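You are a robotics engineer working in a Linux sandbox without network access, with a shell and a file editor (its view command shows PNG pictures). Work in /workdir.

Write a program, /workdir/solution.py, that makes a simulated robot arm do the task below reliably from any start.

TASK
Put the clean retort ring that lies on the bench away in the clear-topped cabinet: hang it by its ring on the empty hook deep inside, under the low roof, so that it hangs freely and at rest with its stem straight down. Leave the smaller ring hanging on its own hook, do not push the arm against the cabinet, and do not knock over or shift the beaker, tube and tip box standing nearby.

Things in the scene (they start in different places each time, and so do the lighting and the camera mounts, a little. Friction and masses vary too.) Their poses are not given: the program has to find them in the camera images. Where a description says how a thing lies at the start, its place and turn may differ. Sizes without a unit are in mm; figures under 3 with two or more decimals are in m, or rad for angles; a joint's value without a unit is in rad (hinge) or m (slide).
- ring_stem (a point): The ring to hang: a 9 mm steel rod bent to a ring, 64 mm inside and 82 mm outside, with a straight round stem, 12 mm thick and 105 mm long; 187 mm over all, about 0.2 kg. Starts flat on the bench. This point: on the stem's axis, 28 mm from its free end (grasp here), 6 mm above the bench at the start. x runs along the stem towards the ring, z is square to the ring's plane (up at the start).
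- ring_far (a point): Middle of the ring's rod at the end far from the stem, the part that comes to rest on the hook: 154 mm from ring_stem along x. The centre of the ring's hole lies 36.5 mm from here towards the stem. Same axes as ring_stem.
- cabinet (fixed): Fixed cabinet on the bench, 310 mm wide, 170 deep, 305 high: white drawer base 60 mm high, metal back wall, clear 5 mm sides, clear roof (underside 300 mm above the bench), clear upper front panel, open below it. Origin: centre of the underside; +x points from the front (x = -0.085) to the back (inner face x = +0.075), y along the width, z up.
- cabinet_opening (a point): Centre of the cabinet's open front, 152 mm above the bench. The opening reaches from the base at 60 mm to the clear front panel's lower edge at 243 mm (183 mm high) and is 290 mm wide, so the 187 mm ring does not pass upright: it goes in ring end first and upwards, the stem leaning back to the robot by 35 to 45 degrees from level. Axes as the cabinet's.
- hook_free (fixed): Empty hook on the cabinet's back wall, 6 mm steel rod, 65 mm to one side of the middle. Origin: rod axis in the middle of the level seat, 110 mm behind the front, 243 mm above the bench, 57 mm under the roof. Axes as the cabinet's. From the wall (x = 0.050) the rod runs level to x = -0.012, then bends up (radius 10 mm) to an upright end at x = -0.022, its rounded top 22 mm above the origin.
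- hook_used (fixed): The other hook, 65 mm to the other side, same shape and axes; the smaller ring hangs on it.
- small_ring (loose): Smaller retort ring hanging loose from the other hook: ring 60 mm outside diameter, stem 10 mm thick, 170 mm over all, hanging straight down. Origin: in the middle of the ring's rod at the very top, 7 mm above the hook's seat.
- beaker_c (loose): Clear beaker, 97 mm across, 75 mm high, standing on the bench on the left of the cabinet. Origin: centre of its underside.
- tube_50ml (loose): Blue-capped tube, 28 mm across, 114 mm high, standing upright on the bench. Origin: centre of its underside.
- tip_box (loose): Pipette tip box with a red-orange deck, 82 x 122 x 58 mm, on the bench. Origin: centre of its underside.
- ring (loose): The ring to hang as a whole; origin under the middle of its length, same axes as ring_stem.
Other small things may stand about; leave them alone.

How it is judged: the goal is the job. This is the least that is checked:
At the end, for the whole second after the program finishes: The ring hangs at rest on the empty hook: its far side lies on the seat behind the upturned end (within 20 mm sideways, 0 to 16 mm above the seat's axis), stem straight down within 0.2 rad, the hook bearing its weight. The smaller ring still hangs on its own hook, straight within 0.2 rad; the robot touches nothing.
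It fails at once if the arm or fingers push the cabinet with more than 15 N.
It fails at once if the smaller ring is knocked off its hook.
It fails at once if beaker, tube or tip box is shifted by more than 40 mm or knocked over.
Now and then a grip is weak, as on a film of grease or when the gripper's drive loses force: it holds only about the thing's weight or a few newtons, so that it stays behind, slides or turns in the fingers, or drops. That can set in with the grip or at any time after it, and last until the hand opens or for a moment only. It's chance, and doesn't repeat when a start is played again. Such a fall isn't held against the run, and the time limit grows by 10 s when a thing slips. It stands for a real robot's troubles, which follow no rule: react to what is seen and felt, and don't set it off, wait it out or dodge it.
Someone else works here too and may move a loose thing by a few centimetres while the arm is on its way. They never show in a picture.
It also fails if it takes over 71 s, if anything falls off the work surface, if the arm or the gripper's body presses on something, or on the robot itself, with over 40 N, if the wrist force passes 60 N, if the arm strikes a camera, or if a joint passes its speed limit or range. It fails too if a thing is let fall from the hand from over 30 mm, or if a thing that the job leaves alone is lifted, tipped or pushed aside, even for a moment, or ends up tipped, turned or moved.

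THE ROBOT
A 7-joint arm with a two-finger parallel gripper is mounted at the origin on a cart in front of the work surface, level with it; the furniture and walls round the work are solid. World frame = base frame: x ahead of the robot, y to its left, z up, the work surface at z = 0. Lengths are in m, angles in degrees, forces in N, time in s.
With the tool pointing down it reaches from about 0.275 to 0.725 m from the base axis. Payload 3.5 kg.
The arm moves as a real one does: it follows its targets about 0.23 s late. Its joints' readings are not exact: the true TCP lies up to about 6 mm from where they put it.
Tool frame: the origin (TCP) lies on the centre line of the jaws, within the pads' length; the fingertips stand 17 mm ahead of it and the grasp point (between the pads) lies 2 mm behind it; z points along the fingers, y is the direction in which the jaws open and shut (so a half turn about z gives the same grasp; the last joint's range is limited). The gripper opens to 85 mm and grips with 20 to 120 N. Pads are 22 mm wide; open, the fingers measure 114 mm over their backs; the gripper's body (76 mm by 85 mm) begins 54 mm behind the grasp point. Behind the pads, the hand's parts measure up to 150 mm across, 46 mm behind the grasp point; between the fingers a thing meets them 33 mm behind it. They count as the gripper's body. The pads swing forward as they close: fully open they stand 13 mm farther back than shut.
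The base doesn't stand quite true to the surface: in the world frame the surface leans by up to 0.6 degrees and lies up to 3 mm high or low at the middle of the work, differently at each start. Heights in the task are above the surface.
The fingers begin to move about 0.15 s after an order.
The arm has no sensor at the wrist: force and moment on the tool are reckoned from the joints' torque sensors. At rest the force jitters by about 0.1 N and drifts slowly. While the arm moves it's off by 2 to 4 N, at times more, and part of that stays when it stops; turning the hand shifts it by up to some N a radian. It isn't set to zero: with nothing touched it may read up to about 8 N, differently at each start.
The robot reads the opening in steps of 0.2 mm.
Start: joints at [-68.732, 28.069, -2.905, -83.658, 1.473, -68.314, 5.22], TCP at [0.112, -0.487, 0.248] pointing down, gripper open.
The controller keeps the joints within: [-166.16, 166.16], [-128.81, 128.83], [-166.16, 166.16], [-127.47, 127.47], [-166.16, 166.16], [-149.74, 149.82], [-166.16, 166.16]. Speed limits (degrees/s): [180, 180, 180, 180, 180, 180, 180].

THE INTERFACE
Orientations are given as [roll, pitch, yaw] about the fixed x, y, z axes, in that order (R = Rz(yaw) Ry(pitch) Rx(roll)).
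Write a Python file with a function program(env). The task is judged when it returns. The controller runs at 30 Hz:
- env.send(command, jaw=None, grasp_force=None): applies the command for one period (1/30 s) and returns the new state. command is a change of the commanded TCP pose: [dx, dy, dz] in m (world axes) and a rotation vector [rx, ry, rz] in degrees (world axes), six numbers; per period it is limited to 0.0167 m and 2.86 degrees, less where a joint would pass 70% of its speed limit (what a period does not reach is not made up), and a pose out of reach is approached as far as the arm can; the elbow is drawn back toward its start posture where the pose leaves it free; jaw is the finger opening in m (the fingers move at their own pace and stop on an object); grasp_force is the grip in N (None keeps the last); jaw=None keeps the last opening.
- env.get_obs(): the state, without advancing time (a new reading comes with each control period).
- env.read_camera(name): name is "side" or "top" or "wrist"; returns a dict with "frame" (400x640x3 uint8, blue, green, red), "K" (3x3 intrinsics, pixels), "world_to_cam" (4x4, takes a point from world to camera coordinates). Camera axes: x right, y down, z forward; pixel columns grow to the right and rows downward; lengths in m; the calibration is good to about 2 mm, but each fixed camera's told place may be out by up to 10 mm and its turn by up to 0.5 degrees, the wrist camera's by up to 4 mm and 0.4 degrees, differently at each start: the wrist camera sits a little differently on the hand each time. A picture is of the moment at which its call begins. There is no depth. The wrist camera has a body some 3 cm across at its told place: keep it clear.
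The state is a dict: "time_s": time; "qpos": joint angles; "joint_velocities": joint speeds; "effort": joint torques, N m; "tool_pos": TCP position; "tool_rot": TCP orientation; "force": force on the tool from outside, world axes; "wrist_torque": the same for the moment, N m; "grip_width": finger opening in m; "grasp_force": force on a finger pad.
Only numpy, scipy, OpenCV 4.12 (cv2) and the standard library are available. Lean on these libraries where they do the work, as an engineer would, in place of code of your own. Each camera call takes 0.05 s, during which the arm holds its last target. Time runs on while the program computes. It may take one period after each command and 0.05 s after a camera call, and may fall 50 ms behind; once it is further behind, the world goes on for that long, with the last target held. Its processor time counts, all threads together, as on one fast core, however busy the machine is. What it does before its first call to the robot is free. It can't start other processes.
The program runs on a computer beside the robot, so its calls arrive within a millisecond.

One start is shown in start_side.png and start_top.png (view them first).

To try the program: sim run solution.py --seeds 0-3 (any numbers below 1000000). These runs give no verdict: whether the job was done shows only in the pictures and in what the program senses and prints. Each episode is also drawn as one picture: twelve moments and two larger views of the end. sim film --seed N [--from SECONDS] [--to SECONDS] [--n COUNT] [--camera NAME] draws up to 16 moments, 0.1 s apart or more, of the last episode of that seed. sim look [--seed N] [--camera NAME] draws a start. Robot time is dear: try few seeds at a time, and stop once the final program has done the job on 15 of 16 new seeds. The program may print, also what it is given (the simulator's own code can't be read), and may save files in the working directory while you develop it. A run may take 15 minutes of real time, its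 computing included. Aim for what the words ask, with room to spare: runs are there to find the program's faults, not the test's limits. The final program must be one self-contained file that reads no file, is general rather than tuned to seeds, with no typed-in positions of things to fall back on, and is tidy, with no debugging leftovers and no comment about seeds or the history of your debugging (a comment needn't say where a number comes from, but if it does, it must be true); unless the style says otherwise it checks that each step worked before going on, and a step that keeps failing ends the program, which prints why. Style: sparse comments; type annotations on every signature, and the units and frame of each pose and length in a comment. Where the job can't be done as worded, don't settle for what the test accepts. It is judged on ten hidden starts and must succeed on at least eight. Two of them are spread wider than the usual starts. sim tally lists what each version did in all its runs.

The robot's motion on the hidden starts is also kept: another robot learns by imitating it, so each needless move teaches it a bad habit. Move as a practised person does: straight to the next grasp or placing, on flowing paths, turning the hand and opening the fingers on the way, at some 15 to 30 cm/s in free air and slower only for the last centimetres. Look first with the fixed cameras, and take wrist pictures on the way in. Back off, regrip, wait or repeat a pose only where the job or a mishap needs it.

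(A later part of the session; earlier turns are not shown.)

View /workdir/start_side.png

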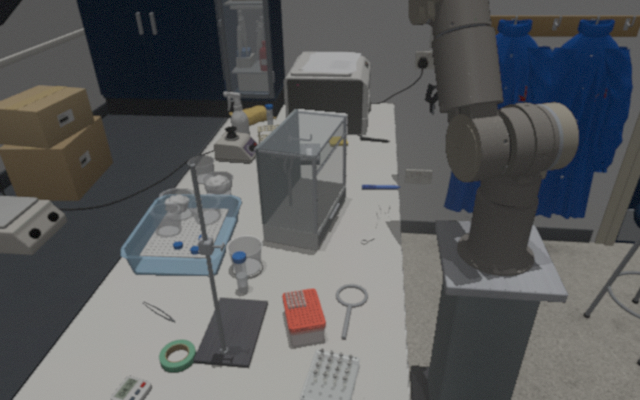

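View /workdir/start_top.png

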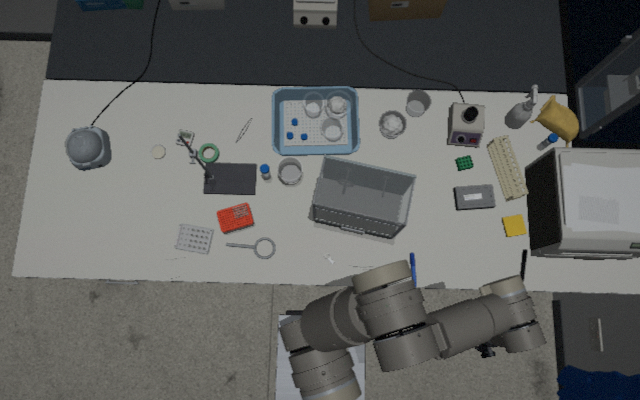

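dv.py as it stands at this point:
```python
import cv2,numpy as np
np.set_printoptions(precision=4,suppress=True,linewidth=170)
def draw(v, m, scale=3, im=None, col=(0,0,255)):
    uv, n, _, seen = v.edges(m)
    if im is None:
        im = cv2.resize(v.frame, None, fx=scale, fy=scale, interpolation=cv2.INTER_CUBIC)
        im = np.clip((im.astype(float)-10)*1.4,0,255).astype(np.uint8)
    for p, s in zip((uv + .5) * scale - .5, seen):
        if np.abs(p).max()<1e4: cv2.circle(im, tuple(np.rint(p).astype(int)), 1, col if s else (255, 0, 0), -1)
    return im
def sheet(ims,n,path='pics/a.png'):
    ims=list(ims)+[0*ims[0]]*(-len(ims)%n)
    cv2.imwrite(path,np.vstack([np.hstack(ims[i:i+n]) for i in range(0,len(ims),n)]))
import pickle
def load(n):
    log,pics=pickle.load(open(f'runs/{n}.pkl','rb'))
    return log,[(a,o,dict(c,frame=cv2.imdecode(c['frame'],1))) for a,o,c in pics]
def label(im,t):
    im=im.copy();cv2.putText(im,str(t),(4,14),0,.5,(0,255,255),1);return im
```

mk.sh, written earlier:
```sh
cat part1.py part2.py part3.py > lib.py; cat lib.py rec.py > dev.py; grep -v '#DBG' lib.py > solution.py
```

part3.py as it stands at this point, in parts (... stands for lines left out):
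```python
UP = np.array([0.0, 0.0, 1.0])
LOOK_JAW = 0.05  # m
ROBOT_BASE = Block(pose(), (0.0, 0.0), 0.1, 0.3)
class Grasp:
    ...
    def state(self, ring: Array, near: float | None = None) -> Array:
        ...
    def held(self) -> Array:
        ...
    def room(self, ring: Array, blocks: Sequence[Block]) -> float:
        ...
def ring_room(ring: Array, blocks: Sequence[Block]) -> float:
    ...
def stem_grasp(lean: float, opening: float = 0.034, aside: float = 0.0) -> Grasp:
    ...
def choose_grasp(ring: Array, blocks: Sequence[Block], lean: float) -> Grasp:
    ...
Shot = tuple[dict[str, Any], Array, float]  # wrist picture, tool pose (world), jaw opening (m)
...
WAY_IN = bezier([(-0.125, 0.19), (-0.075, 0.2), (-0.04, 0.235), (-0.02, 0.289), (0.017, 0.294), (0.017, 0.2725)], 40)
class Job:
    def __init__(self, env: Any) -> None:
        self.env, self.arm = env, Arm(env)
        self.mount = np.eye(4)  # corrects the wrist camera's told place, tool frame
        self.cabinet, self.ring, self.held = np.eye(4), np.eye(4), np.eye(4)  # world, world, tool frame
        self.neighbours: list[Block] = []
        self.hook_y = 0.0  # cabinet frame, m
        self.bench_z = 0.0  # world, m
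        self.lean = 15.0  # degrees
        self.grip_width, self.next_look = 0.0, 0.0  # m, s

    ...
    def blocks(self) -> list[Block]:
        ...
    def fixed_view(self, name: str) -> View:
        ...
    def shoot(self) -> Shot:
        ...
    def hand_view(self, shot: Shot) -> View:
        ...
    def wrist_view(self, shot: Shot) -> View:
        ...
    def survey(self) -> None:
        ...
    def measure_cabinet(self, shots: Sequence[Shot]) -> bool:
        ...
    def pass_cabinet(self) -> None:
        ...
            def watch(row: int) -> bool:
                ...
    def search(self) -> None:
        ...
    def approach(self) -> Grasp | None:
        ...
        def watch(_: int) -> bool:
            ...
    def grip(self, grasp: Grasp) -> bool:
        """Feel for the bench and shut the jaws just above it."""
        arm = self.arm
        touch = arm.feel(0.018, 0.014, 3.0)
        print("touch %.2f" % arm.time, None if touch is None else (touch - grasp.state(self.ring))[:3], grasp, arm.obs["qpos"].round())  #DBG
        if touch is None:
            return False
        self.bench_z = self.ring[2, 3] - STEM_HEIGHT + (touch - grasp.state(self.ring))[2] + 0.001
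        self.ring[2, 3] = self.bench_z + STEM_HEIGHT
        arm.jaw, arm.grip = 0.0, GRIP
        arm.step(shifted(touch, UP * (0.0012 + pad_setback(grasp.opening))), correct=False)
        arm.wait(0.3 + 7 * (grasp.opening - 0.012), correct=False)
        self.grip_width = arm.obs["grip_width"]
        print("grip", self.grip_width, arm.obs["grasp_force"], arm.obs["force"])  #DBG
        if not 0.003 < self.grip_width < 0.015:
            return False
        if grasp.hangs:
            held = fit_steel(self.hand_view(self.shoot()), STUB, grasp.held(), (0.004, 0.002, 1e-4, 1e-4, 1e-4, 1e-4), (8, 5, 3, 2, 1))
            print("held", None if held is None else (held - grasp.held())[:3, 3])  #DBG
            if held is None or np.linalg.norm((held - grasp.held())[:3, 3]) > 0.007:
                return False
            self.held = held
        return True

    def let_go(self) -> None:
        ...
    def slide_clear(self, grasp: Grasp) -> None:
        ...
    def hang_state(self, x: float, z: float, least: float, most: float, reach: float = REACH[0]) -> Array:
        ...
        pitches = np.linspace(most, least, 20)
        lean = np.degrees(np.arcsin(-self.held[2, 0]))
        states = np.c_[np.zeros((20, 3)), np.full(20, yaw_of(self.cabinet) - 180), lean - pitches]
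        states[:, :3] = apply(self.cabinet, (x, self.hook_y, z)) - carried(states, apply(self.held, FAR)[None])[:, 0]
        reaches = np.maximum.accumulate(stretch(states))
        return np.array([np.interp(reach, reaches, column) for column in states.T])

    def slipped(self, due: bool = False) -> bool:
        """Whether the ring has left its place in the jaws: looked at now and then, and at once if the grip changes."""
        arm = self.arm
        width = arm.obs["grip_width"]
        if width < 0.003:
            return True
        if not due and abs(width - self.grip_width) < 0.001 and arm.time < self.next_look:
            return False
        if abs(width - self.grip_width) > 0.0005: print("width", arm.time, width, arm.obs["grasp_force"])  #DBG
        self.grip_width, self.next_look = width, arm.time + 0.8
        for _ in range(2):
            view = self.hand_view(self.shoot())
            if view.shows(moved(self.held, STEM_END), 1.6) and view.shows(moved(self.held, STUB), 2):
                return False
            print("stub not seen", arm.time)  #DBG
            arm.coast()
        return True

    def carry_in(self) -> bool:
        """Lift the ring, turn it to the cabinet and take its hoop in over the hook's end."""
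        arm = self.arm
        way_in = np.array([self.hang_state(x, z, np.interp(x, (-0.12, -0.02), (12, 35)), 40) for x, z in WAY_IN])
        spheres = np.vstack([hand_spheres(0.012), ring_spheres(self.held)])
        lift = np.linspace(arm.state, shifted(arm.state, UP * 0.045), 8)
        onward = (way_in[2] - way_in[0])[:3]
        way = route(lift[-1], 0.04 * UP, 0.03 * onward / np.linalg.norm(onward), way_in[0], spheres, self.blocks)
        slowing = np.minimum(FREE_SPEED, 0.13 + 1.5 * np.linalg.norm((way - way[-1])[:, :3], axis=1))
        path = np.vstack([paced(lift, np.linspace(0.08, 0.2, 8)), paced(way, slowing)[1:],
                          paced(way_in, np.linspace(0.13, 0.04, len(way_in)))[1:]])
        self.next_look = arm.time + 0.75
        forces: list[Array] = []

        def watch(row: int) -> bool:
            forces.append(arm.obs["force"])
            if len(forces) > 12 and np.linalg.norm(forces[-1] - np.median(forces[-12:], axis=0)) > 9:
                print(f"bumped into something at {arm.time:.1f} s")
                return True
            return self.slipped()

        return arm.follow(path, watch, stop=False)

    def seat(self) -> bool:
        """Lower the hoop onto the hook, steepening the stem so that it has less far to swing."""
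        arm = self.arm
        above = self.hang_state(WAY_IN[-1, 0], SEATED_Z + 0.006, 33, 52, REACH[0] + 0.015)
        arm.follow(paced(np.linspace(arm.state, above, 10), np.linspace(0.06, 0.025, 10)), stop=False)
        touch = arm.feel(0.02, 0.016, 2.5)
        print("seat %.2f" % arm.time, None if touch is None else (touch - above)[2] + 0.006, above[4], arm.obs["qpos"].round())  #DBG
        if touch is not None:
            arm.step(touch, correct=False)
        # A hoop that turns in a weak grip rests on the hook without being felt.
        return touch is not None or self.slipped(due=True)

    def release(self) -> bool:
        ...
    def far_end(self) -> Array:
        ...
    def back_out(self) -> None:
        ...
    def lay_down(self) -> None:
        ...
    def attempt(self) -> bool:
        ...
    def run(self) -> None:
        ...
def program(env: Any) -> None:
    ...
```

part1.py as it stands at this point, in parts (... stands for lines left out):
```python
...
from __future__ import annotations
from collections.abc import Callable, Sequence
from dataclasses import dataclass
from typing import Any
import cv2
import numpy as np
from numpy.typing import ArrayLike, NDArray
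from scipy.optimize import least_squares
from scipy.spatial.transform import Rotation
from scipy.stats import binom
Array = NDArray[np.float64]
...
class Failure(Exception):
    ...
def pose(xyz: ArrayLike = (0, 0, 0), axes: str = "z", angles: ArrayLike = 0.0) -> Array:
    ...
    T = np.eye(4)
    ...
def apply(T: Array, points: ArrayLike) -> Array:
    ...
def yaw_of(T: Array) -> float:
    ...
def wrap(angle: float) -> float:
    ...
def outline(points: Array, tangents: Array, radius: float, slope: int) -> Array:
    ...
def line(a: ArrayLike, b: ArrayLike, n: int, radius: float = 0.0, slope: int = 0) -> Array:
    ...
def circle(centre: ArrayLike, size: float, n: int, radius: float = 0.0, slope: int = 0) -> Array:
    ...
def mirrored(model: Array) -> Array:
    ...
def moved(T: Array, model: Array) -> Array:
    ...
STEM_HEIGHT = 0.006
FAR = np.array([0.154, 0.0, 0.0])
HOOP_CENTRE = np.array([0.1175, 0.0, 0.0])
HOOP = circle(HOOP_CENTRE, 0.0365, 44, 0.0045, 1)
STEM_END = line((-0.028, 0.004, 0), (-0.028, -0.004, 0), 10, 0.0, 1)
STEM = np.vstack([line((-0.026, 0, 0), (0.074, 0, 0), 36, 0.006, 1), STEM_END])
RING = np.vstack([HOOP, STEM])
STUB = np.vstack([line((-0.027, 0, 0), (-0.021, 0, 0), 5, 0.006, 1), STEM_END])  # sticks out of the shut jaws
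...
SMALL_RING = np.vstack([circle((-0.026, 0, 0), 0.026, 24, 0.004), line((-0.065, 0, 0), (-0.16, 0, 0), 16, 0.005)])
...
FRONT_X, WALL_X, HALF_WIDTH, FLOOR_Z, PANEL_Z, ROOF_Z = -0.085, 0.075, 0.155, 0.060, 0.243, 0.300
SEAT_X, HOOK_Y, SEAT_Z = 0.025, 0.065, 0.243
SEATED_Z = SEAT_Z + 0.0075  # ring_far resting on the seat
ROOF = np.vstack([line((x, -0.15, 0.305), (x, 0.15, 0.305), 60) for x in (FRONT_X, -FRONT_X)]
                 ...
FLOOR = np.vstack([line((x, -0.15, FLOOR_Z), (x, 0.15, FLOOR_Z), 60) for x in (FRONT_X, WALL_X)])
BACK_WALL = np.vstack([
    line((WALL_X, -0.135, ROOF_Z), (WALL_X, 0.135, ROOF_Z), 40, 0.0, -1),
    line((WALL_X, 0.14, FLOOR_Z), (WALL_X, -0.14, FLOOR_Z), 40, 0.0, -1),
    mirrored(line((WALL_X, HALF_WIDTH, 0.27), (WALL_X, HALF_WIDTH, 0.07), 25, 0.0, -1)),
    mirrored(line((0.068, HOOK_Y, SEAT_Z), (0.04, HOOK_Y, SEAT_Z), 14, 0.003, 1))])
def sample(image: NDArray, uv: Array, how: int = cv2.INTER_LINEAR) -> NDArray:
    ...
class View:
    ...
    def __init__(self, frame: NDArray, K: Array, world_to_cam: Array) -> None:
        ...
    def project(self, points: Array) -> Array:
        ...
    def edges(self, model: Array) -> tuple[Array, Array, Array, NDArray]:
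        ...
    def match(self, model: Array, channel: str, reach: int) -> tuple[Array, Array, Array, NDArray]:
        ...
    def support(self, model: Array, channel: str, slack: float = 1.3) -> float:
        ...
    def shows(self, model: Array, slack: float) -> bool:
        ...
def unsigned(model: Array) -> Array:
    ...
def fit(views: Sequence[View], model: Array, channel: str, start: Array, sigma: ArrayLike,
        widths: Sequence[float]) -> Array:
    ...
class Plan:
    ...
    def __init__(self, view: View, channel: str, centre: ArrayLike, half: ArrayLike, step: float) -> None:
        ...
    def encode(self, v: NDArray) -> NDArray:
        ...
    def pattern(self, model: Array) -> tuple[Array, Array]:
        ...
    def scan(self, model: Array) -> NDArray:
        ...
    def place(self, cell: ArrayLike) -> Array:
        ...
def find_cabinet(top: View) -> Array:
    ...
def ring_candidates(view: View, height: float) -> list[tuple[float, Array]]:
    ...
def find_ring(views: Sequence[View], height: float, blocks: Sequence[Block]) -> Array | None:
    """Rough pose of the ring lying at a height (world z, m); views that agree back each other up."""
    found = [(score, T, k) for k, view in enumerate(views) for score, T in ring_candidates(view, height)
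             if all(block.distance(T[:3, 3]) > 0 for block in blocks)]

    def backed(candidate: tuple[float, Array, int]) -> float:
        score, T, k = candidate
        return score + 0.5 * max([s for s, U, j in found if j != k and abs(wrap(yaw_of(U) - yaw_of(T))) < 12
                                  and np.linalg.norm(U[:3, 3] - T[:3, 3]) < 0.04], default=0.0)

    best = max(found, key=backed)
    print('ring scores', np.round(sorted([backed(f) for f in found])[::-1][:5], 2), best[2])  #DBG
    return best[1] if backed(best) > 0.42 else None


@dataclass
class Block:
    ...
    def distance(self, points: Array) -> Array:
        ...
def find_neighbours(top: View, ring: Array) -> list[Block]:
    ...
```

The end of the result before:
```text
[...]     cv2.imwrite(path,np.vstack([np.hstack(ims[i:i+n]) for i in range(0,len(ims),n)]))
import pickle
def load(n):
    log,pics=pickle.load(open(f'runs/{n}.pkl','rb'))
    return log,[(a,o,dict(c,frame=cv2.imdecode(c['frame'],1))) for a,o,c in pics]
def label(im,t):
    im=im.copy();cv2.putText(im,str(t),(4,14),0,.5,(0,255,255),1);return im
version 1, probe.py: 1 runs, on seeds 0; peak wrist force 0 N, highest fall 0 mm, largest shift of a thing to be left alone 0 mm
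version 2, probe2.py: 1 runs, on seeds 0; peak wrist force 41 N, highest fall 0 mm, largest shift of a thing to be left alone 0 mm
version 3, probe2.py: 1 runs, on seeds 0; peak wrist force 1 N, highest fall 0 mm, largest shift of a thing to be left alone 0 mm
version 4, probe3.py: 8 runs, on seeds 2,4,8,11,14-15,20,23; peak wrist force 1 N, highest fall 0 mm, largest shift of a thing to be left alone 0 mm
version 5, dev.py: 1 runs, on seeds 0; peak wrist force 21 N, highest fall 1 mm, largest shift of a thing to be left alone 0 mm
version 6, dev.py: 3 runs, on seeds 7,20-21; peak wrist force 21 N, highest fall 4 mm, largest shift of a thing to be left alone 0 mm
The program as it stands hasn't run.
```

```bash
cd /workdir && python3 - <<'E'
import re
s=open('part3.py').read()
a=s.index('    def slipped(self'); b=s.index('    def carry_in(self')
s=s[:a]+'''    def stub_in_place(self) -> bool:
        """Whether the stem's free end sticks out of the jaws as it did when gripped."""
        view = self.hand_view(self.shoot())
        return view.shows(moved(self.held, STEM_END), 1.6) and view.shows(moved(self.held, STUB), 2)

    def slipped(self) -> bool:
        """Whether the ring has left its place in the jaws: looked at now and then, and at once if the grip changes."""
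        arm = self.arm
        width = arm.obs["grip_width"]
        if width < 0.003:
            return True
        changed = abs(width - self.grip_width) > 0.001
        if changed or arm.time >= self.next_look:
            if abs(width - self.grip_width) > 0.0005: print("width", arm.time, width, arm.obs["grasp_force"])  #DBG
            # Against some backgrounds the stub is lost for a moment.
            self.doubts = 0 if self.stub_in_place() else self.doubts + 1 + changed
            if self.doubts: print("stub not seen", arm.time, self.doubts)  #DBG
            self.grip_width, self.next_look = width, arm.time + (0.2 if self.doubts else 0.7)
        return self.doubts >= 3

'''+s[b:]
s=s.replace("self.grip_width, self.next_look = 0.0, 0.0  # m, s","self.grip_width, self.next_look = 0.0, 0.0  # m, s\n        self.doubts = 0")
s=s.replace("self.next_look = arm.time + 0.75\n","self.next_look, self.doubts = arm.time + 0.75, 0\n")
s=s.replace("return touch is not None or self.slipped(due=True)","return touch is not None or not self.stub_in_place()")
s=s.replace("arm.feel(0.018, 0.014, 3.0)","arm.feel(0.022, 0.014, 3.0)")
open('part3.py','w').write(s)
s=open('part1.py').read()
s=s.replace('''    best = max(found, key=backed)
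''','''    if not found:
        return None
    best = max(found, key=backed)
''')
open('part1.py','w').write(s)
E
sh mk.sh; sim run dev.py --seeds 15,24,28,2
```

```text
seed 15: ran (25.87 s, 0.92 s of it while the program computed)
  peaks (forces smoothed over 0.04 s; joint_speed as a share of its limit): {'wrist_N': 16.03, 'joint_speed': 0.69}
  printed:
    ring scores [0.81 0.58 0.28 0.24 0.23] 1
    mount [ 0.0002 -0.0049 -0.0048] 0.65 cab [ 0.5998 -0.0982  0.0013] -19.8 [0.46 0.89 0.91]
    hook evidence 0.07116634672648084 0.7198877788081357
      track 4.34 h 0.268 (array([ -0.2, -13.2,  -1.3]), 4.5)
      track 4.69 h 0.224 (array([ 0.1,  0.1, -2. ]), -2.5)
      track 5.04 h 0.185 (array([1.2, 0. , 0. ]), -0.7)
      track 5.39 h 0.148 (array([ 0. ,  0.7, -0. ]), 0.0)
      track 5.74 h 0.107 (array([-5.6,  4. ,  0. ]), -1.0)
      track 6.09 h 0.057 None
      track 6.44 h 0.035 (array([-13.9,   5.9,  -0. ]), 0.4)
      track 6.79 h 0.031 None
      track 7.14 h 0.023 (array([18.7, -9.6, -0. ]), -0.1)
      track 7.56 h 0.021 (array([ 1.9, -0.9, -0. ]), 0.0)
      track 7.91 h 0.022 (array([-1.1,  0.3, -0. ]), 0.1)
    touch 8.86 [ 0.0005 -0.0001  0.0009] Grasp(spot=(-0.003000000000000001, 0.0), lean=14.0, opening=0.034, aside=0, hangs=True) [  22.   45.    7.  -99.    9.  -45. -132.]
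    grip 0.007968 88.76690073621603 [ 1.4203 -4.2715  3.4686]
    held [0.0019 0.0003 0.    ]
    seat 18.91 -0.00485356947221533 -33.89785382951684 [  44.   54.  -51. -100.   70.  -20.  155.]
      hang 21.01 [0.0134 0.0639 0.2502] [300.2598 288.7115]
      hang 21.16 [0.0348 0.0599 0.251 ] [296.9522 302.2537]
      hang 21.31 [0.0324 0.0585 0.2508] [295.3391 300.6295]
      hang 21.46 [0.0134 0.063  0.2502] [297.645  287.9794]
      hang 21.61 [0.0131 0.0638 0.2502] [298.9946 287.6678]
      hang 21.76 [0.0289 0.0608 0.2507] [296.9574 297.8138]
      hang 21.91 [0.0315 0.0591 0.2507] [295.684  299.3043]
      hang 22.06 [0.0177 0.062  0.2504] [297.0503 290.6494]
      hang 22.21 [0.0147 0.0632 0.2502] [298.2207 288.6212]
      hang 22.36 [0.0246 0.0613 0.2506] [297.1947 295.0692]
      hang 22.51 [0.0286 0.0605 0.2507] [296.3896 297.5465]
      hang 22.66 [0.0211 0.062  0.2505] [297.5105 293.3234]
      hang 22.81 [0.0175 0.0627 0.2504] [298.242  291.1825]
      hang 22.96 [0.0219 0.062  0.2505] [297.8149 294.0364]
      hang 23.11 [0.0248 0.0612 0.2506] [297.5348 295.9735]
      hang 23.26 [0.0227 0.0615 0.2505] [297.9102 295.0954]
      hang 23.41 [0.021  0.0622 0.2505] [298.5502 294.0109]
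      hang 23.56 [0.0213 0.0619 0.2505] [298.589  294.2423]
      hang 23.71 [0.0213 0.0619 0.2505] [298.5906 294.2494]
      hang 23.86 [0.0213 0.062  0.2505] [298.5935 294.2012]
      hang 24.01 [0.0212 0.062  0.2505] [298.5894 294.1901]
      hang 24.16 [0.0212 0.062  0.2505] [298.5892 294.1888]
    the ring hangs at rest on its hook
    saved 6
seed 24: ran (23.62 s, 0.68 s of it while the program computed)
  peaks (forces smoothed over 0.04 s; joint_speed as a share of its limit): {'wrist_N': 17.37, 'joint_speed': 0.41}; upsets: ['ring was moved 35 mm at 4.0 s']
  printed:
    ring scores [0.51 0.49 0.36 0.28 0.27] 1
    mount [ 0.0025 -0.0043 -0.0001] 0.69 cab [ 0.5933 -0.2707  0.0059] -11.1 [0.92 0.93 0.93]
    hook evidence 0.772655519696391 0.022613301557645363
      track 3.91 h 0.248 (array([-5.5, 24. ,  1.8]), -1.1)
      track 4.26 h 0.196 (array([-33.8, -13.1,   1.2]), -0.4)
      track 4.61 h 0.147 (array([-2.1, -0.2,  0. ]), 1.0)
      track 4.96 h 0.096 (array([ 0. , -0.6, -0. ]), -0.7)
      track 5.31 h 0.049 (array([-0.3, -0.2, -0. ]), 0.3)
      track 5.66 h 0.022 (array([-0. , -0.1, -0. ]), 0.1)
    touch 6.84 [ 0.      0.0001 -0.0024] Grasp(spot=(-0.003000000000000001, 0.0), lean=14.0, opening=0.034, aside=0, hangs=True) [  6.  47.  12. -92.   8. -43. -96.]
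    grip 0.007968 88.60203505046456 [ 7.3643 -2.7347  2.6622]
    held [ 0.0001 -0.0011 -0.    ]
    stub not seen 13.1083 1
    stub not seen 13.325 2
    seat 16.68 -0.005386783007995782 -38.000000814031175 [ -46.   30.    5. -107.   60.  -18.   95.]
      hang 18.77 [ 0.0051 -0.0607  0.2502] [302.1142 272.2333]
      hang 18.93 [ 0.0256 -0.0642  0.2506] [300.2577 284.8781]
      hang 19.07 [ 0.0241 -0.065   0.2505] [299.2008 284.0196]
      hang 19.23 [ 0.0061 -0.0616  0.2502] [300.4072 272.8697]
      hang 19.38 [ 0.0051 -0.061   0.2502] [301.3923 272.2557]
      hang 19.52 [ 0.0196 -0.0627  0.2504] [300.4153 281.296 ]
      hang 19.68 [ 0.0229 -0.0638  0.2505] [299.7392 283.2027]
      hang 19.82 [ 0.0105 -0.0622  0.2502] [300.0526 275.547 ]
      hang 19.98 [ 0.0069 -0.0614  0.2502] [300.7564 273.2691]
      hang 20.12 [ 0.0156 -0.0624  0.2504] [300.4409 278.7501]
      hang 20.27 [ 0.02   -0.0633  0.2504] [299.9693 281.4159]
      hang 20.43 [ 0.0135 -0.0622  0.2503] [300.1036 277.43  ]
      hang 20.57 [ 0.0096 -0.0616  0.2502] [300.5875 275.0285]
      hang 20.73 [ 0.0133 -0.0622  0.2503] [300.3187 277.3241]
      hang 20.88 [ 0.0163 -0.0627  0.2504] [300.1922 279.1445]
      hang 21.02 [ 0.0148 -0.0625  0.2503] [300.1474 278.2004]
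      hang 21.18 [ 0.0134 -0.0622  0.2503] [300.2603 277.3658]
      hang 21.32 [ 0.0136 -0.0623  0.2503] [300.245  277.4672]
      hang 21.48 [ 0.0137 -0.0622  0.2503] [300.2493 277.5276]
      hang 21.62 [ 0.0137 -0.0623  0.2503] [300.2387 277.5009]
      hang 21.77 [ 0.0137 -0.0623  0.2503] [300.256  277.5114]
      hang 21.93 [ 0.0136 -0.0621  0.2503] [300.2611 277.4946]
    the ring hangs at rest on its hook
    saved 4
seed 28: ran (34.06 s, 1.19 s of it while the program computed)
  peaks (forces smoothed over 0.04 s; joint_speed as a share of its limit): {'wrist_N': 53.68, 'joint_speed': 0.53}
  printed:
    ring scores [1.19 1.18 0.31 0.3  0.29] 1
    mount [ 0.0012 -0.003  -0.0001] 0.69 cab [ 0.5356 -0.1006  0.009 ] -20.2 [0.91 0.91 0.91]
    hook evidence 0.7581771630353895 0.0415441174570688
      track 4.23 h 0.243 (array([3. , 2.1, 0. ]), 0.4)
      track 4.58 h 0.191 (array([-0.9, -0.6,  1.8]), -0.0)
      track 4.93 h 0.140 (array([-0.5, -0.1,  0. ]), 0.1)
      track 5.28 h 0.084 (array([ 0.2,  0.8, -1.6]), -0.1)
      track 5.63 h 0.042 (array([0.1, 0.1, 0.3]), -0.0)
    touch 6.82 [-0.     -0.      0.0009] Grasp(spot=(np.float64(0.1175), -0.0365), lean=10.0, opening=0.028, aside=0.0, hangs=False) [ 32.  64.  14. -54. -18. -73. 164.]
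    grip 0.005312 86.14269664535477 [-0.9577  1.5944 10.4612]
      track 8.95 h 0.046 (array([-7.6,  1. , -1.7]), -0.9)
      track 9.30 h 0.078 (array([ 0. , -0.7,  2.2]), 0.0)
      track 9.65 h 0.063 (array([ 0. , -0.1, -0. ]), 0.3)
      track 10.00 h 0.028 (array([ 0.3,  0.3, -0. ]), 0.0)
    touch 11.12 [-0.0001 -0.0001 -0.001 ] Grasp(spot=(-0.008, 0.0), lean=19.0, opening=0.034, aside=0, hangs=True) [ 34.  61.   5. -67. -13. -70. 162.]
    grip 0.007968 90.86858385526284 [-1.6514  4.155  18.6031]
    held [-0.0025 -0.0001  0.    ]
    seat 17.77 -0.006986794742681579 -14.837707549219264 [  24.   36.  -45. -106.   39.  -37.  159.]
      hang 19.87 [ 0.0297 -0.071   0.2506] [299.2485 370.0664]
      hang 20.02 [ 0.0297 -0.0725  0.2506] [297.4385 370.0727]
      hang 20.17 [ 0.0291 -0.0723  0.2506] [297.7703 370.0506]
      hang 20.32 [ 0.0288 -0.0684  0.2506] [302.2763 369.9866]
      hang 20.47 [ 0.029  -0.0737  0.2506] [296.2907 370.113 ]
      hang 20.62 [ 0.0286 -0.073   0.2506] [297.1797 370.0743]
      hang 20.77 [ 0.0279 -0.077   0.2507] [292.7688 370.119 ]
      hang 20.92 [ 0.0279 -0.0759  0.2506] [294.1725 370.1256]
      hang 21.07 [ 0.0279 -0.0715  0.2506] [299.0726 370.0714]
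      hang 21.22 [ 0.0277 -0.0683  0.2506] [302.6588 369.9206]
      hang 21.37 [ 0.0278 -0.0704  0.2506] [300.3009 370.0416]
      hang 21.52 [ 0.0279 -0.0729  0.2506] [297.4354 370.1019]
      hang 21.67 [ 0.0276 -0.0722  0.2506] [298.2206 370.0702]
      hang 21.82 [ 0.0277 -0.0718  0.2506] [298.6007 370.0867]
      hang 21.97 [ 0.0282 -0.07    0.2506] [300.5094 370.0119]
      hang 22.12 [ 0.0284 -0.0713  0.2506] [299.0569 370.0565]
      hang 22.27 [ 0.0284 -0.0742  0.2506] [295.6257 370.0872]
      hang 22.42 [ 0.0284 -0.0723  0.2506] [297.8836 370.0805]
      hang 22.57 [ 0.0294 -0.0709  0.2506] [299.1422 370.047 ]
      hang 22.72 [ 0.0295 -0.0715  0.2506] [298.5619 370.0683]
      hang 22.87 [ 0.03   -0.0727  0.2506] [297.207  370.0741]
      hang 23.02 [ 0.0299 -0.0727  0.2506] [297.2399 370.0659]
      hang 23.17 [ 0.0298 -0.0684  0.2506] [302.0149 369.888 ]
      hang 23.32 [ 0.03   -0.0738  0.2506] [295.9034 370.0778]
      hang 23.47 [ 0.0299 -0.071   0.2506] [299.0436 370.0279]
      hang 23.62 [ 0.0299 -0.0728  0.2506] [297.0566 370.0824]
      hang 23.77 [ 0.0292 -0.0711  0.2506] [299.1013 370.0271]
      hang 23.92 [ 0.0292 -0.0715  0.2506] [298.6692 370.0778]
      hang 24.07 [ 0.0293 -0.0702  0.2506] [300.4194 370.0148]
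      hang 24.22 [ 0.0294 -0.0726  0.2506] [297.834  370.0646]
      hang 24.37 [ 0.0293 -0.0724  0.2506] [297.9663 370.0438]
      hang 24.52 [ 0.0288 -0.0731  0.2506] [297.2315 370.0668]
      hang 24.67 [ 0.0284 -0.0747  0.2506] [295.6299 370.1065]
      hang 24.82 [ 0.0283 -0.0717  0.2506] [299.0238 370.0811]
      hang 24.97 [ 0.0283 -0.0713  0.2506] [299.5044 370.0558]
      hang 25.12 [ 0.0279 -0.0719  0.2506] [298.5977 370.0665]
      hang 25.27 [ 0.0279 -0.075   0.2506] [295.0543 370.1133]
      hang 25.42 [ 0.0278 -0.0707  0.2506] [299.9626 370.0572]
      hang 25.57 [ 0.0279 -0.0745  0.2506] [295.8198 370.1179]
      hang 25.72 [ 0.0278 -0.0728  0.2506] [297.7381 370.0668]
      hang 25.87 [ 0.0283 -0.072   0.2506] [298.4196 370.0743]
      hang 26.02 [ 0.0284 -0.0699  0.2506] [300.8235 370.0019]
      hang 26.17 [ 0.0282 -0.073   0.2506] [296.8381 370.0824]
      hang 26.32 [ 0.0283 -0.0735  0.2506] [296.2485 370.1036]
      hang 26.47 [ 0.0292 -0.073   0.2506] [296.558  370.0531]
      hang 26.62 [ 0.0293 -0.0734  0.2506] [296.2297 370.077 ]
      hang 26.77 [ 0.0293 -0.073   0.2506] [296.5076 370.059 ]
      hang 26.92 [ 0.0293 -0.07    0.2506] [299.9667 370.0167]
      hang 27.07 [ 0.0297 -0.0728  0.2506] [296.9348 370.0652]
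      hang 27.22 [ 0.0298 -0.0706  0.2506] [299.4278 370.0309]
      hang 27.37 [ 0.0298 -0.0726  0.2506] [297.0135 370.0701]
      hang 27.52 [ 0.0298 -0.071   0.2506] [298.8863 370.0056]
      hang 27.67 [ 0.0296 -0.0713  0.2506] [298.5562 370.0447]
      hang 27.82 [ 0.0291 -0.0712  0.2506] [298.7101 370.0399]
      hang 27.97 [ 0.0292 -0.0747  0.2506] [294.9771 370.1028]
      hang 28.12 [ 0.0293 -0.0691  0.2506] [301.8066 369.9374]
      hang 28.27 [ 0.029  -0.0692  0.2506] [301.7622 369.9456]
      hang 28.42 [ 0.0285 -0.0726  0.2506] [298.1282 370.0893]
      hang 28.57 [ 0.0284 -0.0724  0.2506] [298.4103 370.0749]
      hang 28.72 [ 0.0284 -0.0736  0.2506] [296.9641 370.0855]
      hang 28.87 [ 0.028  -0.0704  0.2506] [300.5595 370.0192]
      hang 29.02 [ 0.0279 -0.0702  0.2506] [300.7217 370.0275]
      hang 29.17 [ 0.0279 -0.074   0.2506] [296.4233 370.0918]
      hang 29.32 [ 0.0279 -0.0709  0.2506] [299.8956 370.0655]
      hang 29.47 [ 0.0279 -0.0711  0.2506] [299.698  370.0658]
      hang 29.62 [ 0.0279 -0.0741  0.2506] [296.2342 370.111 ]
      hang 29.77 [ 0.0284 -0.0727  0.2506] [297.6641 370.0783]
      hang 29.92 [ 0.0285 -0.0745  0.2506] [295.5537 370.0733]
      hang 30.07 [ 0.0285 -0.0751  0.2506] [294.8519 370.1068]
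      hang 30.22 [ 0.0294 -0.0703  0.2506] [299.8268 370.0087]
      hang 30.37 [ 0.0297 -0.0724  0.2506] [297.485  370.1137]
      hang 30.52 [ 0.0294 -0.0714  0.2506] [298.0515 370.0473]
      hang 30.67 [ 0.0292 -0.0687  0.2506] [301.174  369.8912]
      hang 30.82 [ 0.0293 -0.0698  0.2506] [299.8563 369.9857]
      hang 30.97 [ 0.0294 -0.0726  0.2506] [296.7146 370.0568]
      hang 31.12 [ 0.0296 -0.0687  0.2506] [301.2843 369.9515]
      hang 31.27 [ 0.0298 -0.0731  0.2506] [296.2295 370.0716]
      hang 31.42 [ 0.0293 -0.073   0.2506] [296.4561 370.0756]
      hang 31.57 [ 0.029  -0.0703  0.2506] [299.6576 370.0277]
      hang 31.72 [ 0.0289 -0.0698  0.2506] [300.187  370.0093]
      hang 31.87 [ 0.029  -0.0722  0.2506] [297.6877 370.0384]
    giving up: the ring hangs on the hook but does not come to rest
    saved 6
seed 2: ran (25.03 s, 0.72 s of it while the program computed)
  peaks (forces smoothed over 0.04 s; joint_speed as a share of its limit): {'wrist_N': 18.89, 'joint_speed': 0.57}; upsets: ['ring was moved 19 mm at 4.7 s']
  printed:
    ring scores [1.13 1.07 0.28 0.27 0.25] 0
    mount [-0.0034 -0.0007 -0.0021] 0.73 cab [ 0.5784 -0.2403  0.0029] -4.9 [0.86 0.89 0.9 ]
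    hook evidence 0.07781491645487967 0.7147396707832312
      track 4.17 h 0.253 (array([ 4.8,  8.5, -0. ]), 0.8)
      track 4.52 h 0.207 (array([-1.1, -0.3, -0.4]), -0.1)
      track 4.87 h 0.149 (array([ 15.9, -10.1,   0.3]), -0.0)
      track 5.24 h 0.101 (array([-1. , -0.6, -0. ]), 0.0)
      track 5.59 h 0.069 (array([ 0.3, -0.7, -0. ]), 0.0)
      track 5.94 h 0.033 (array([0.6, 0.2, 0. ]), -0.1)
    touch 7.03 [-0.0001 -0.      0.0009] Grasp(spot=(0.06, 0.0), lean=10.0, opening=0.028, aside=0.0, hangs=False) [ 25.  47.  10. -98. -27. -30.  64.]
    grip 0.007968 88.32770156448532 [-1.5036  2.7566 -5.5977]
      track 9.16 h 0.046 (array([ 0.4, -1. , -0. ]), 0.2)
      track 9.51 h 0.063 (array([ 0.5, -0.1, -0. ]), 0.1)
      track 9.86 h 0.029 (array([-0.8, -0. , -0. ]), -0.2)
    touch 11.07 [ 0.0002  0.     -0.0019] Grasp(spot=(-0.0030205508318745227, 0.0), lean=14.020550831874521, opening=0.034, aside=0, hangs=True) [ 36.  54.  -5. -87. -11. -29.  52.]
    grip 0.007968 88.97507135109663 [ 1.4942  1.7565 -3.2739]
    held [-0.0012  0.0001  0.    ]
    seat 18.91 -0.0053867687973250585 -28.568051785010365 [ -13.   25.   -9. -113.   37.  -18.  132.]
      hang 21.01 [0.0499 0.0531 0.2508] [295.0277 333.6405]
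      hang 21.16 [0.0303 0.0688 0.2507] [310.806  321.9758]
      hang 21.31 [0.0268 0.0686 0.2506] [310.8066 319.665 ]
      hang 21.46 [0.0151 0.0694 0.2504] [309.0154 311.8419]
      hang 21.61 [0.0496 0.0534 0.2508] [295.6007 332.9899]
      hang 21.76 [0.0253 0.0693 0.2506] [310.3934 318.5173]
      hang 21.91 [0.0258 0.0686 0.2506] [310.4108 318.8301]
      hang 22.06 [0.019  0.0694 0.2505] [309.5937 314.3681]
      hang 22.21 [0.0179 0.0689 0.2505] [309.2853 313.6605]
      hang 22.36 [0.0217 0.0674 0.2505] [309.6101 316.2166]
      hang 22.51 [0.0229 0.0674 0.2505] [309.757  316.9752]
      hang 22.66 [0.0218 0.0692 0.2505] [309.8216 316.2301]
      hang 22.81 [0.0215 0.0673 0.2505] [309.5864 316.0299]
      hang 22.96 [0.0215 0.067  0.2505] [309.5655 316.0537]
      hang 23.11 [0.0215 0.0692 0.2505] [309.7681 315.9926]
      hang 23.26 [0.0215 0.0676 0.2505] [309.6205 316.0373]
      hang 23.41 [0.0215 0.0678 0.2505] [309.6318 316.0285]
    the ring hangs at rest on its hook
    saved 5
seed 2 drawn, picture: /workdir/pics/film_19_2.png
seed 15 drawn, picture: /workdir/pics/film_19_15.png
seed 24 drawn, picture: /workdir/pics/film_19_24.png
seed 28 drawn, picture: /workdir/pics/film_19_28.png
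4 run
```

View /workdir/pics/film_19_28.png

```bash
cd /workdir && ls -la runs; python3 - <<'E'
from dv import *
log,pics=load(6)
print(log[-1][0]['time_s'])
for o,c,j in log:
    if np.linalg.norm(o['force']-log[0][0]['force'])>9: print(round(o['time_s'],2),o['tool_pos'],o['force'],j,o['grip_width'],o['qpos'].round())
E
```

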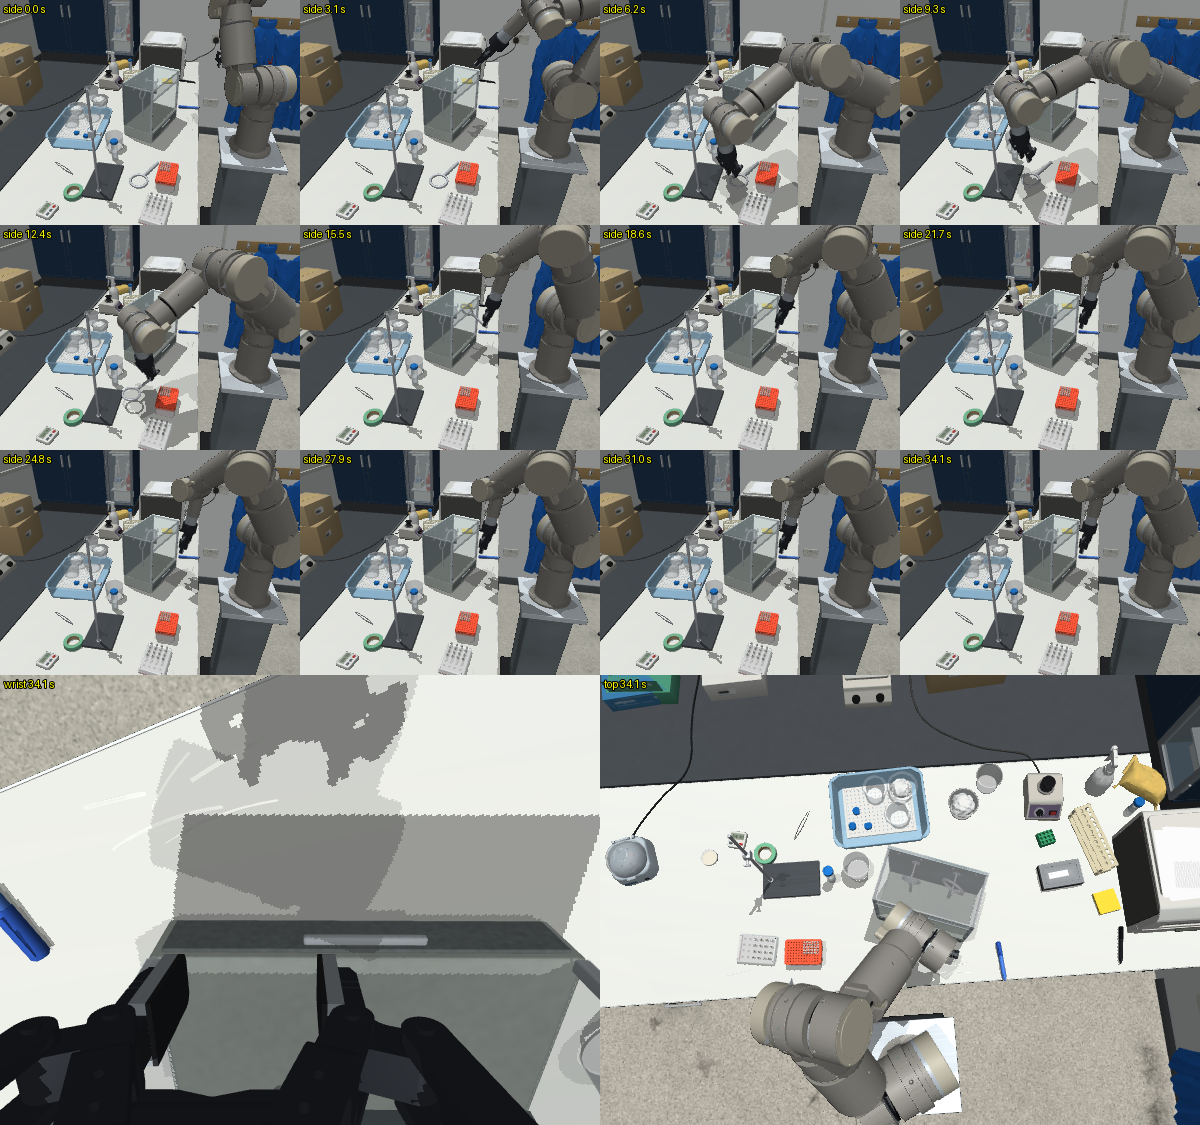

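```text
total 103992
drwxr-xr-x 2 agent agent     4096 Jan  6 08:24 .
drwxr-xr-x 5 agent agent     4096 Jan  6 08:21 ..
-rw-r--r-- 1 agent agent 25690438 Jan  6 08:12 0.pkl
-rw-r--r-- 1 agent agent  9354932 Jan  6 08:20 1.pkl
-rw-r--r-- 1 agent agent  9313204 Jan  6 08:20 2.pkl
-rw-r--r-- 1 agent agent 13210930 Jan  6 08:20 3.pkl
-rw-r--r-- 1 agent agent 11588563 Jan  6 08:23 4.pkl
-rw-r--r-- 1 agent agent  9939913 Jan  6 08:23 5.pkl
-rw-r--r-- 1 agent agent 27366248 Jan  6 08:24 6.pkl
31.8667
6.82 [0.551  0.3301 0.0223] [-5.3618  2.5296 15.0109] 0.028 0.028054 [ 32.  64.  14. -54. -18. -73. 164.]
6.85 [0.551  0.3301 0.0223] [-6.4488  2.2208 15.5895] 0.0 0.028054 [ 32.  64.  14. -54. -18. -73. 164.]
6.88 [0.551  0.3301 0.0222] [-7.2548  2.3809 20.9723] 0.0 0.028054 [ 32.  64.  14. -54. -18. -73. 164.]
6.92 [0.551  0.3301 0.0222] [-7.9076  2.2409 21.9215] 0.0 0.028054 [ 32.  64.  14. -54. -18. -73. 164.]
6.95 [0.551  0.3302 0.0222] [-7.6193  1.5038 19.3105] 0.0 0.028054 [ 32.  64.  14. -54. -18. -73. 164.]
6.98 [0.5514 0.3301 0.0223] [-3.5853 -0.0792 17.9759] 0.0 0.026726 [ 32.  64.  14. -54. -17. -73. 164.]
7.02 [0.552  0.3301 0.0226] [-2.4819  1.9488 15.3367] 0.0 0.022078 [ 32.  64.  14. -54. -17. -73. 164.]
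7.08 [0.5522 0.33   0.0229] [-2.8952  2.0391 15.7985] 0.0 0.012284 [ 32.  64.  14. -54. -17. -73. 164.]
7.12 [0.5524 0.33   0.023 ] [-1.3022  0.5205 15.4224] 0.0 0.0076359999999999996 [ 32.  64.  14. -54. -17. -73. 164.]
7.18 [0.5523 0.33   0.0232] [-1.5412  2.1511 15.1643] 0.0 0.005312 [ 32.  64.  14. -54. -17. -73. 164.]
8.12 [0.5852 0.3301 0.0238] [-13.0545   3.4105   7.3943] 0.028 0.005312 [ 31.  69.  18. -42. -21. -81. 161.]
8.15 [0.5853 0.3301 0.0236] [-16.1844   3.3094  12.2262] 0.028 0.005312 [ 30.  69.  18. -41. -21. -81. 161.]
8.18 [0.5854 0.3302 0.0237] [-18.8795   2.895   11.3613] 0.028 0.0068059999999999996 [ 30.  69.  18. -41. -21. -81. 161.]
8.22 [0.5845 0.3307 0.0236] [-28.8461   6.9038  19.1587] 0.028 0.011122 [ 30.  69.  18. -41. -21. -82. 161.]
8.25 [0.5828 0.3317 0.0235] [-37.5261   8.3287  23.8851] 0.028 0.01577 [ 31.  69.  18. -41. -21. -82. 161.]
8.28 [0.5809 0.3328 0.0234] [-43.2728   8.1181  26.9894] 0.028 0.02075 [ 31.  69.  18. -41. -21. -82. 161.]
8.32 [0.579  0.3338 0.0231] [-50.7275  10.3668  31.3619] 0.028 0.02573 [ 31.  69.  19. -41. -21. -82. 161.]
8.35 [0.5782 0.3342 0.0231] [-49.4691   9.0021  29.6201] 0.028 0.027389999999999998 [ 31.  70.  19. -41. -21. -82. 161.]
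8.38 [0.5782 0.3342 0.0231] [-49.7356   9.576   30.0724] 0.028 0.027556 [ 31.  70.  19. -41. -21. -82. 161.]
8.42 [0.5783 0.3342 0.0231] [-52.6015  11.1968  29.4776] 0.028 0.027556 [ 31.  70.  19. -40. -21. -82. 161.]
8.45 [0.5784 0.3342 0.0231] [-52.5993  10.4254  27.7643] 0.028 0.027556 [ 31.  70.  19. -40. -21. -83. 161.]
8.48 [0.5783 0.3342 0.0232] [-50.8595   8.2051  25.5236] 0.028 0.027556 [ 31.  70.  19. -40. -21. -83. 161.]
8.52 [0.5783 0.3342 0.0232] [-50.2033   8.2437  25.1273] 0.028 0.027556 [ 31.  70.  19. -40. -21. -83. 161.]
8.55 [0.5783 0.3342 0.0234] [-50.6914   9.4513  21.1566] 0.028 0.027556 [ 31.  70.  19. -40. -21. -83. 161.]
8.58 [0.5784 0.3342 0.0236] [-49.028   10.1774  14.6928] 0.028 0.027556 [ 31.  70.  19. -40. -21. -83. 161.]
8.62 [0.5784 0.3342 0.0239] [-45.5861   8.6974   3.3249] 0.028 0.027556 [ 31.  70.  19. -40. -21. -83. 161.]
8.65 [0.5786 0.3339 0.0247] [-41.9322   8.0082   3.9555] 0.028 0.027556 [ 31.  69.  19. -40. -21. -83. 161.]
8.68 [0.58   0.333  0.0268] [-41.2712   3.4597   2.3148] 0.028 0.027722 [ 31.  69.  19. -40. -21. -83. 161.]
8.72 [0.582  0.3324 0.0301] [-35.7023   7.9926 -10.1337] 0.028 0.027722 [ 31.  69.  19. -40. -21. -83. 161.]
8.75 [0.5834 0.3311 0.0337] [-28.2704   3.109   -8.6644] 0.028 0.027722 [ 30.  69.  19. -40. -21. -83. 161.]
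11.12 [0.4926 0.2372 0.0214] [-4.9399  3.9658 15.3979] 0.034 0.03403 [ 34.  61.   5. -67. -13. -70. 162.]
11.15 [0.4926 0.2372 0.0213] [-5.7777  4.1488 17.6185] 0.0 0.03403 [ 34.  61.   5. -67. -13. -70. 162.]
11.18 [0.4927 0.2372 0.0212] [-6.2008  5.0133 22.7264] 0.0 0.03403 [ 34.  61.   5. -67. -13. -70. 162.]
11.22 [0.4926 0.2372 0.0212] [-6.2796  5.3193 24.0968] 0.0 0.03403 [ 34.  61.   5. -67. -13. -70. 162.]
11.25 [0.4926 0.2372 0.0212] [-5.9184  4.7293 22.0508] 0.0 0.03403 [ 34.  61.   5. -67. -13. -70. 162.]
11.28 [0.4929 0.2371 0.0213] [-2.1171  3.1404 22.6184] 0.0 0.032702 [ 34.  61.   5. -67. -13. -70. 162.]
11.32 [0.4934 0.2368 0.0216] [-2.1976  3.6098 23.7794] 0.0 0.02822 [ 34.  61.   5. -67. -13. -70. 162.]
11.35 [0.4936 0.2365 0.0219] [-2.6278  3.54   21.5609] 0.0 0.02324 [ 34.  61.   5. -67. -13. -70. 162.]
11.38 [0.4936 0.2363 0.0221] [-2.8194  3.5896 21.2123] 0.0 0.01826 [ 34.  61.   5. -67. -13. -70. 162.]
11.42 [0.4934 0.2363 0.0223] [-3.0184  3.4755 20.5312] 0.0 0.01328 [ 34.  61.   5. -67. -13. -70. 162.]
11.45 [0.4933 0.2364 0.0225] [-2.6991  3.1324 22.2227] 0.0 0.008964 [ 34.  61.   5. -67. -13. -70. 162.]
11.48 [0.4933 0.2364 0.0226] [-1.6038  3.5618 18.1341] 0.0 0.007968 [ 34.  61.   5. -67. -13. -70. 162.]
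11.52 [0.4933 0.2364 0.0226] [-2.177   4.8563 21.8978] 0.0 0.007968 [ 34.  61.   5. -67. -13. -70. 162.]
11.55 [0.4933 0.2364 0.0226] [-2.0294  3.8789 17.5826] 0.0 0.007968 [ 34.  61.   5. -67. -13. -70. 162.]
11.58 [0.4933 0.2364 0.0226] [-1.6117  3.8615 18.8972] 0.0 0.007968 [ 34.  61.   5. -67. -13. -70. 162.]
11.62 [0.4933 0.2364 0.0226] [-1.6514  4.155  18.6031] 0.0 0.007968 [ 34.  61.   5. -67. -13. -70. 162.]
11.7 [0.4933 0.2364 0.0226] [-1.785   3.6309 17.4215] 0.0 0.007968 [ 34.  61.   5. -67. -13. -70. 162.]
11.73 [0.4933 0.2364 0.0226] [-1.834   3.4574 16.8682] 0.0 0.007968 [ 34.  61.   5. -67. -13. -70. 162.]
11.77 [0.4933 0.2364 0.0226] [-1.6696  3.6529 16.2096] 0.0 0.007968 [ 34.  61.   5. -67. -13. -70. 162.]
11.8 [0.4932 0.2364 0.0226] [-1.3243  3.5701 15.5332] 0.0 0.007968 [ 34.  61.   5. -67. -13. -70. 162.]
11.83 [0.4932 0.2365 0.0227] [-0.9749  3.3769 14.0226] 0.0 0.007968 [ 34.  61.   5. -67. -13. -70. 162.]
```

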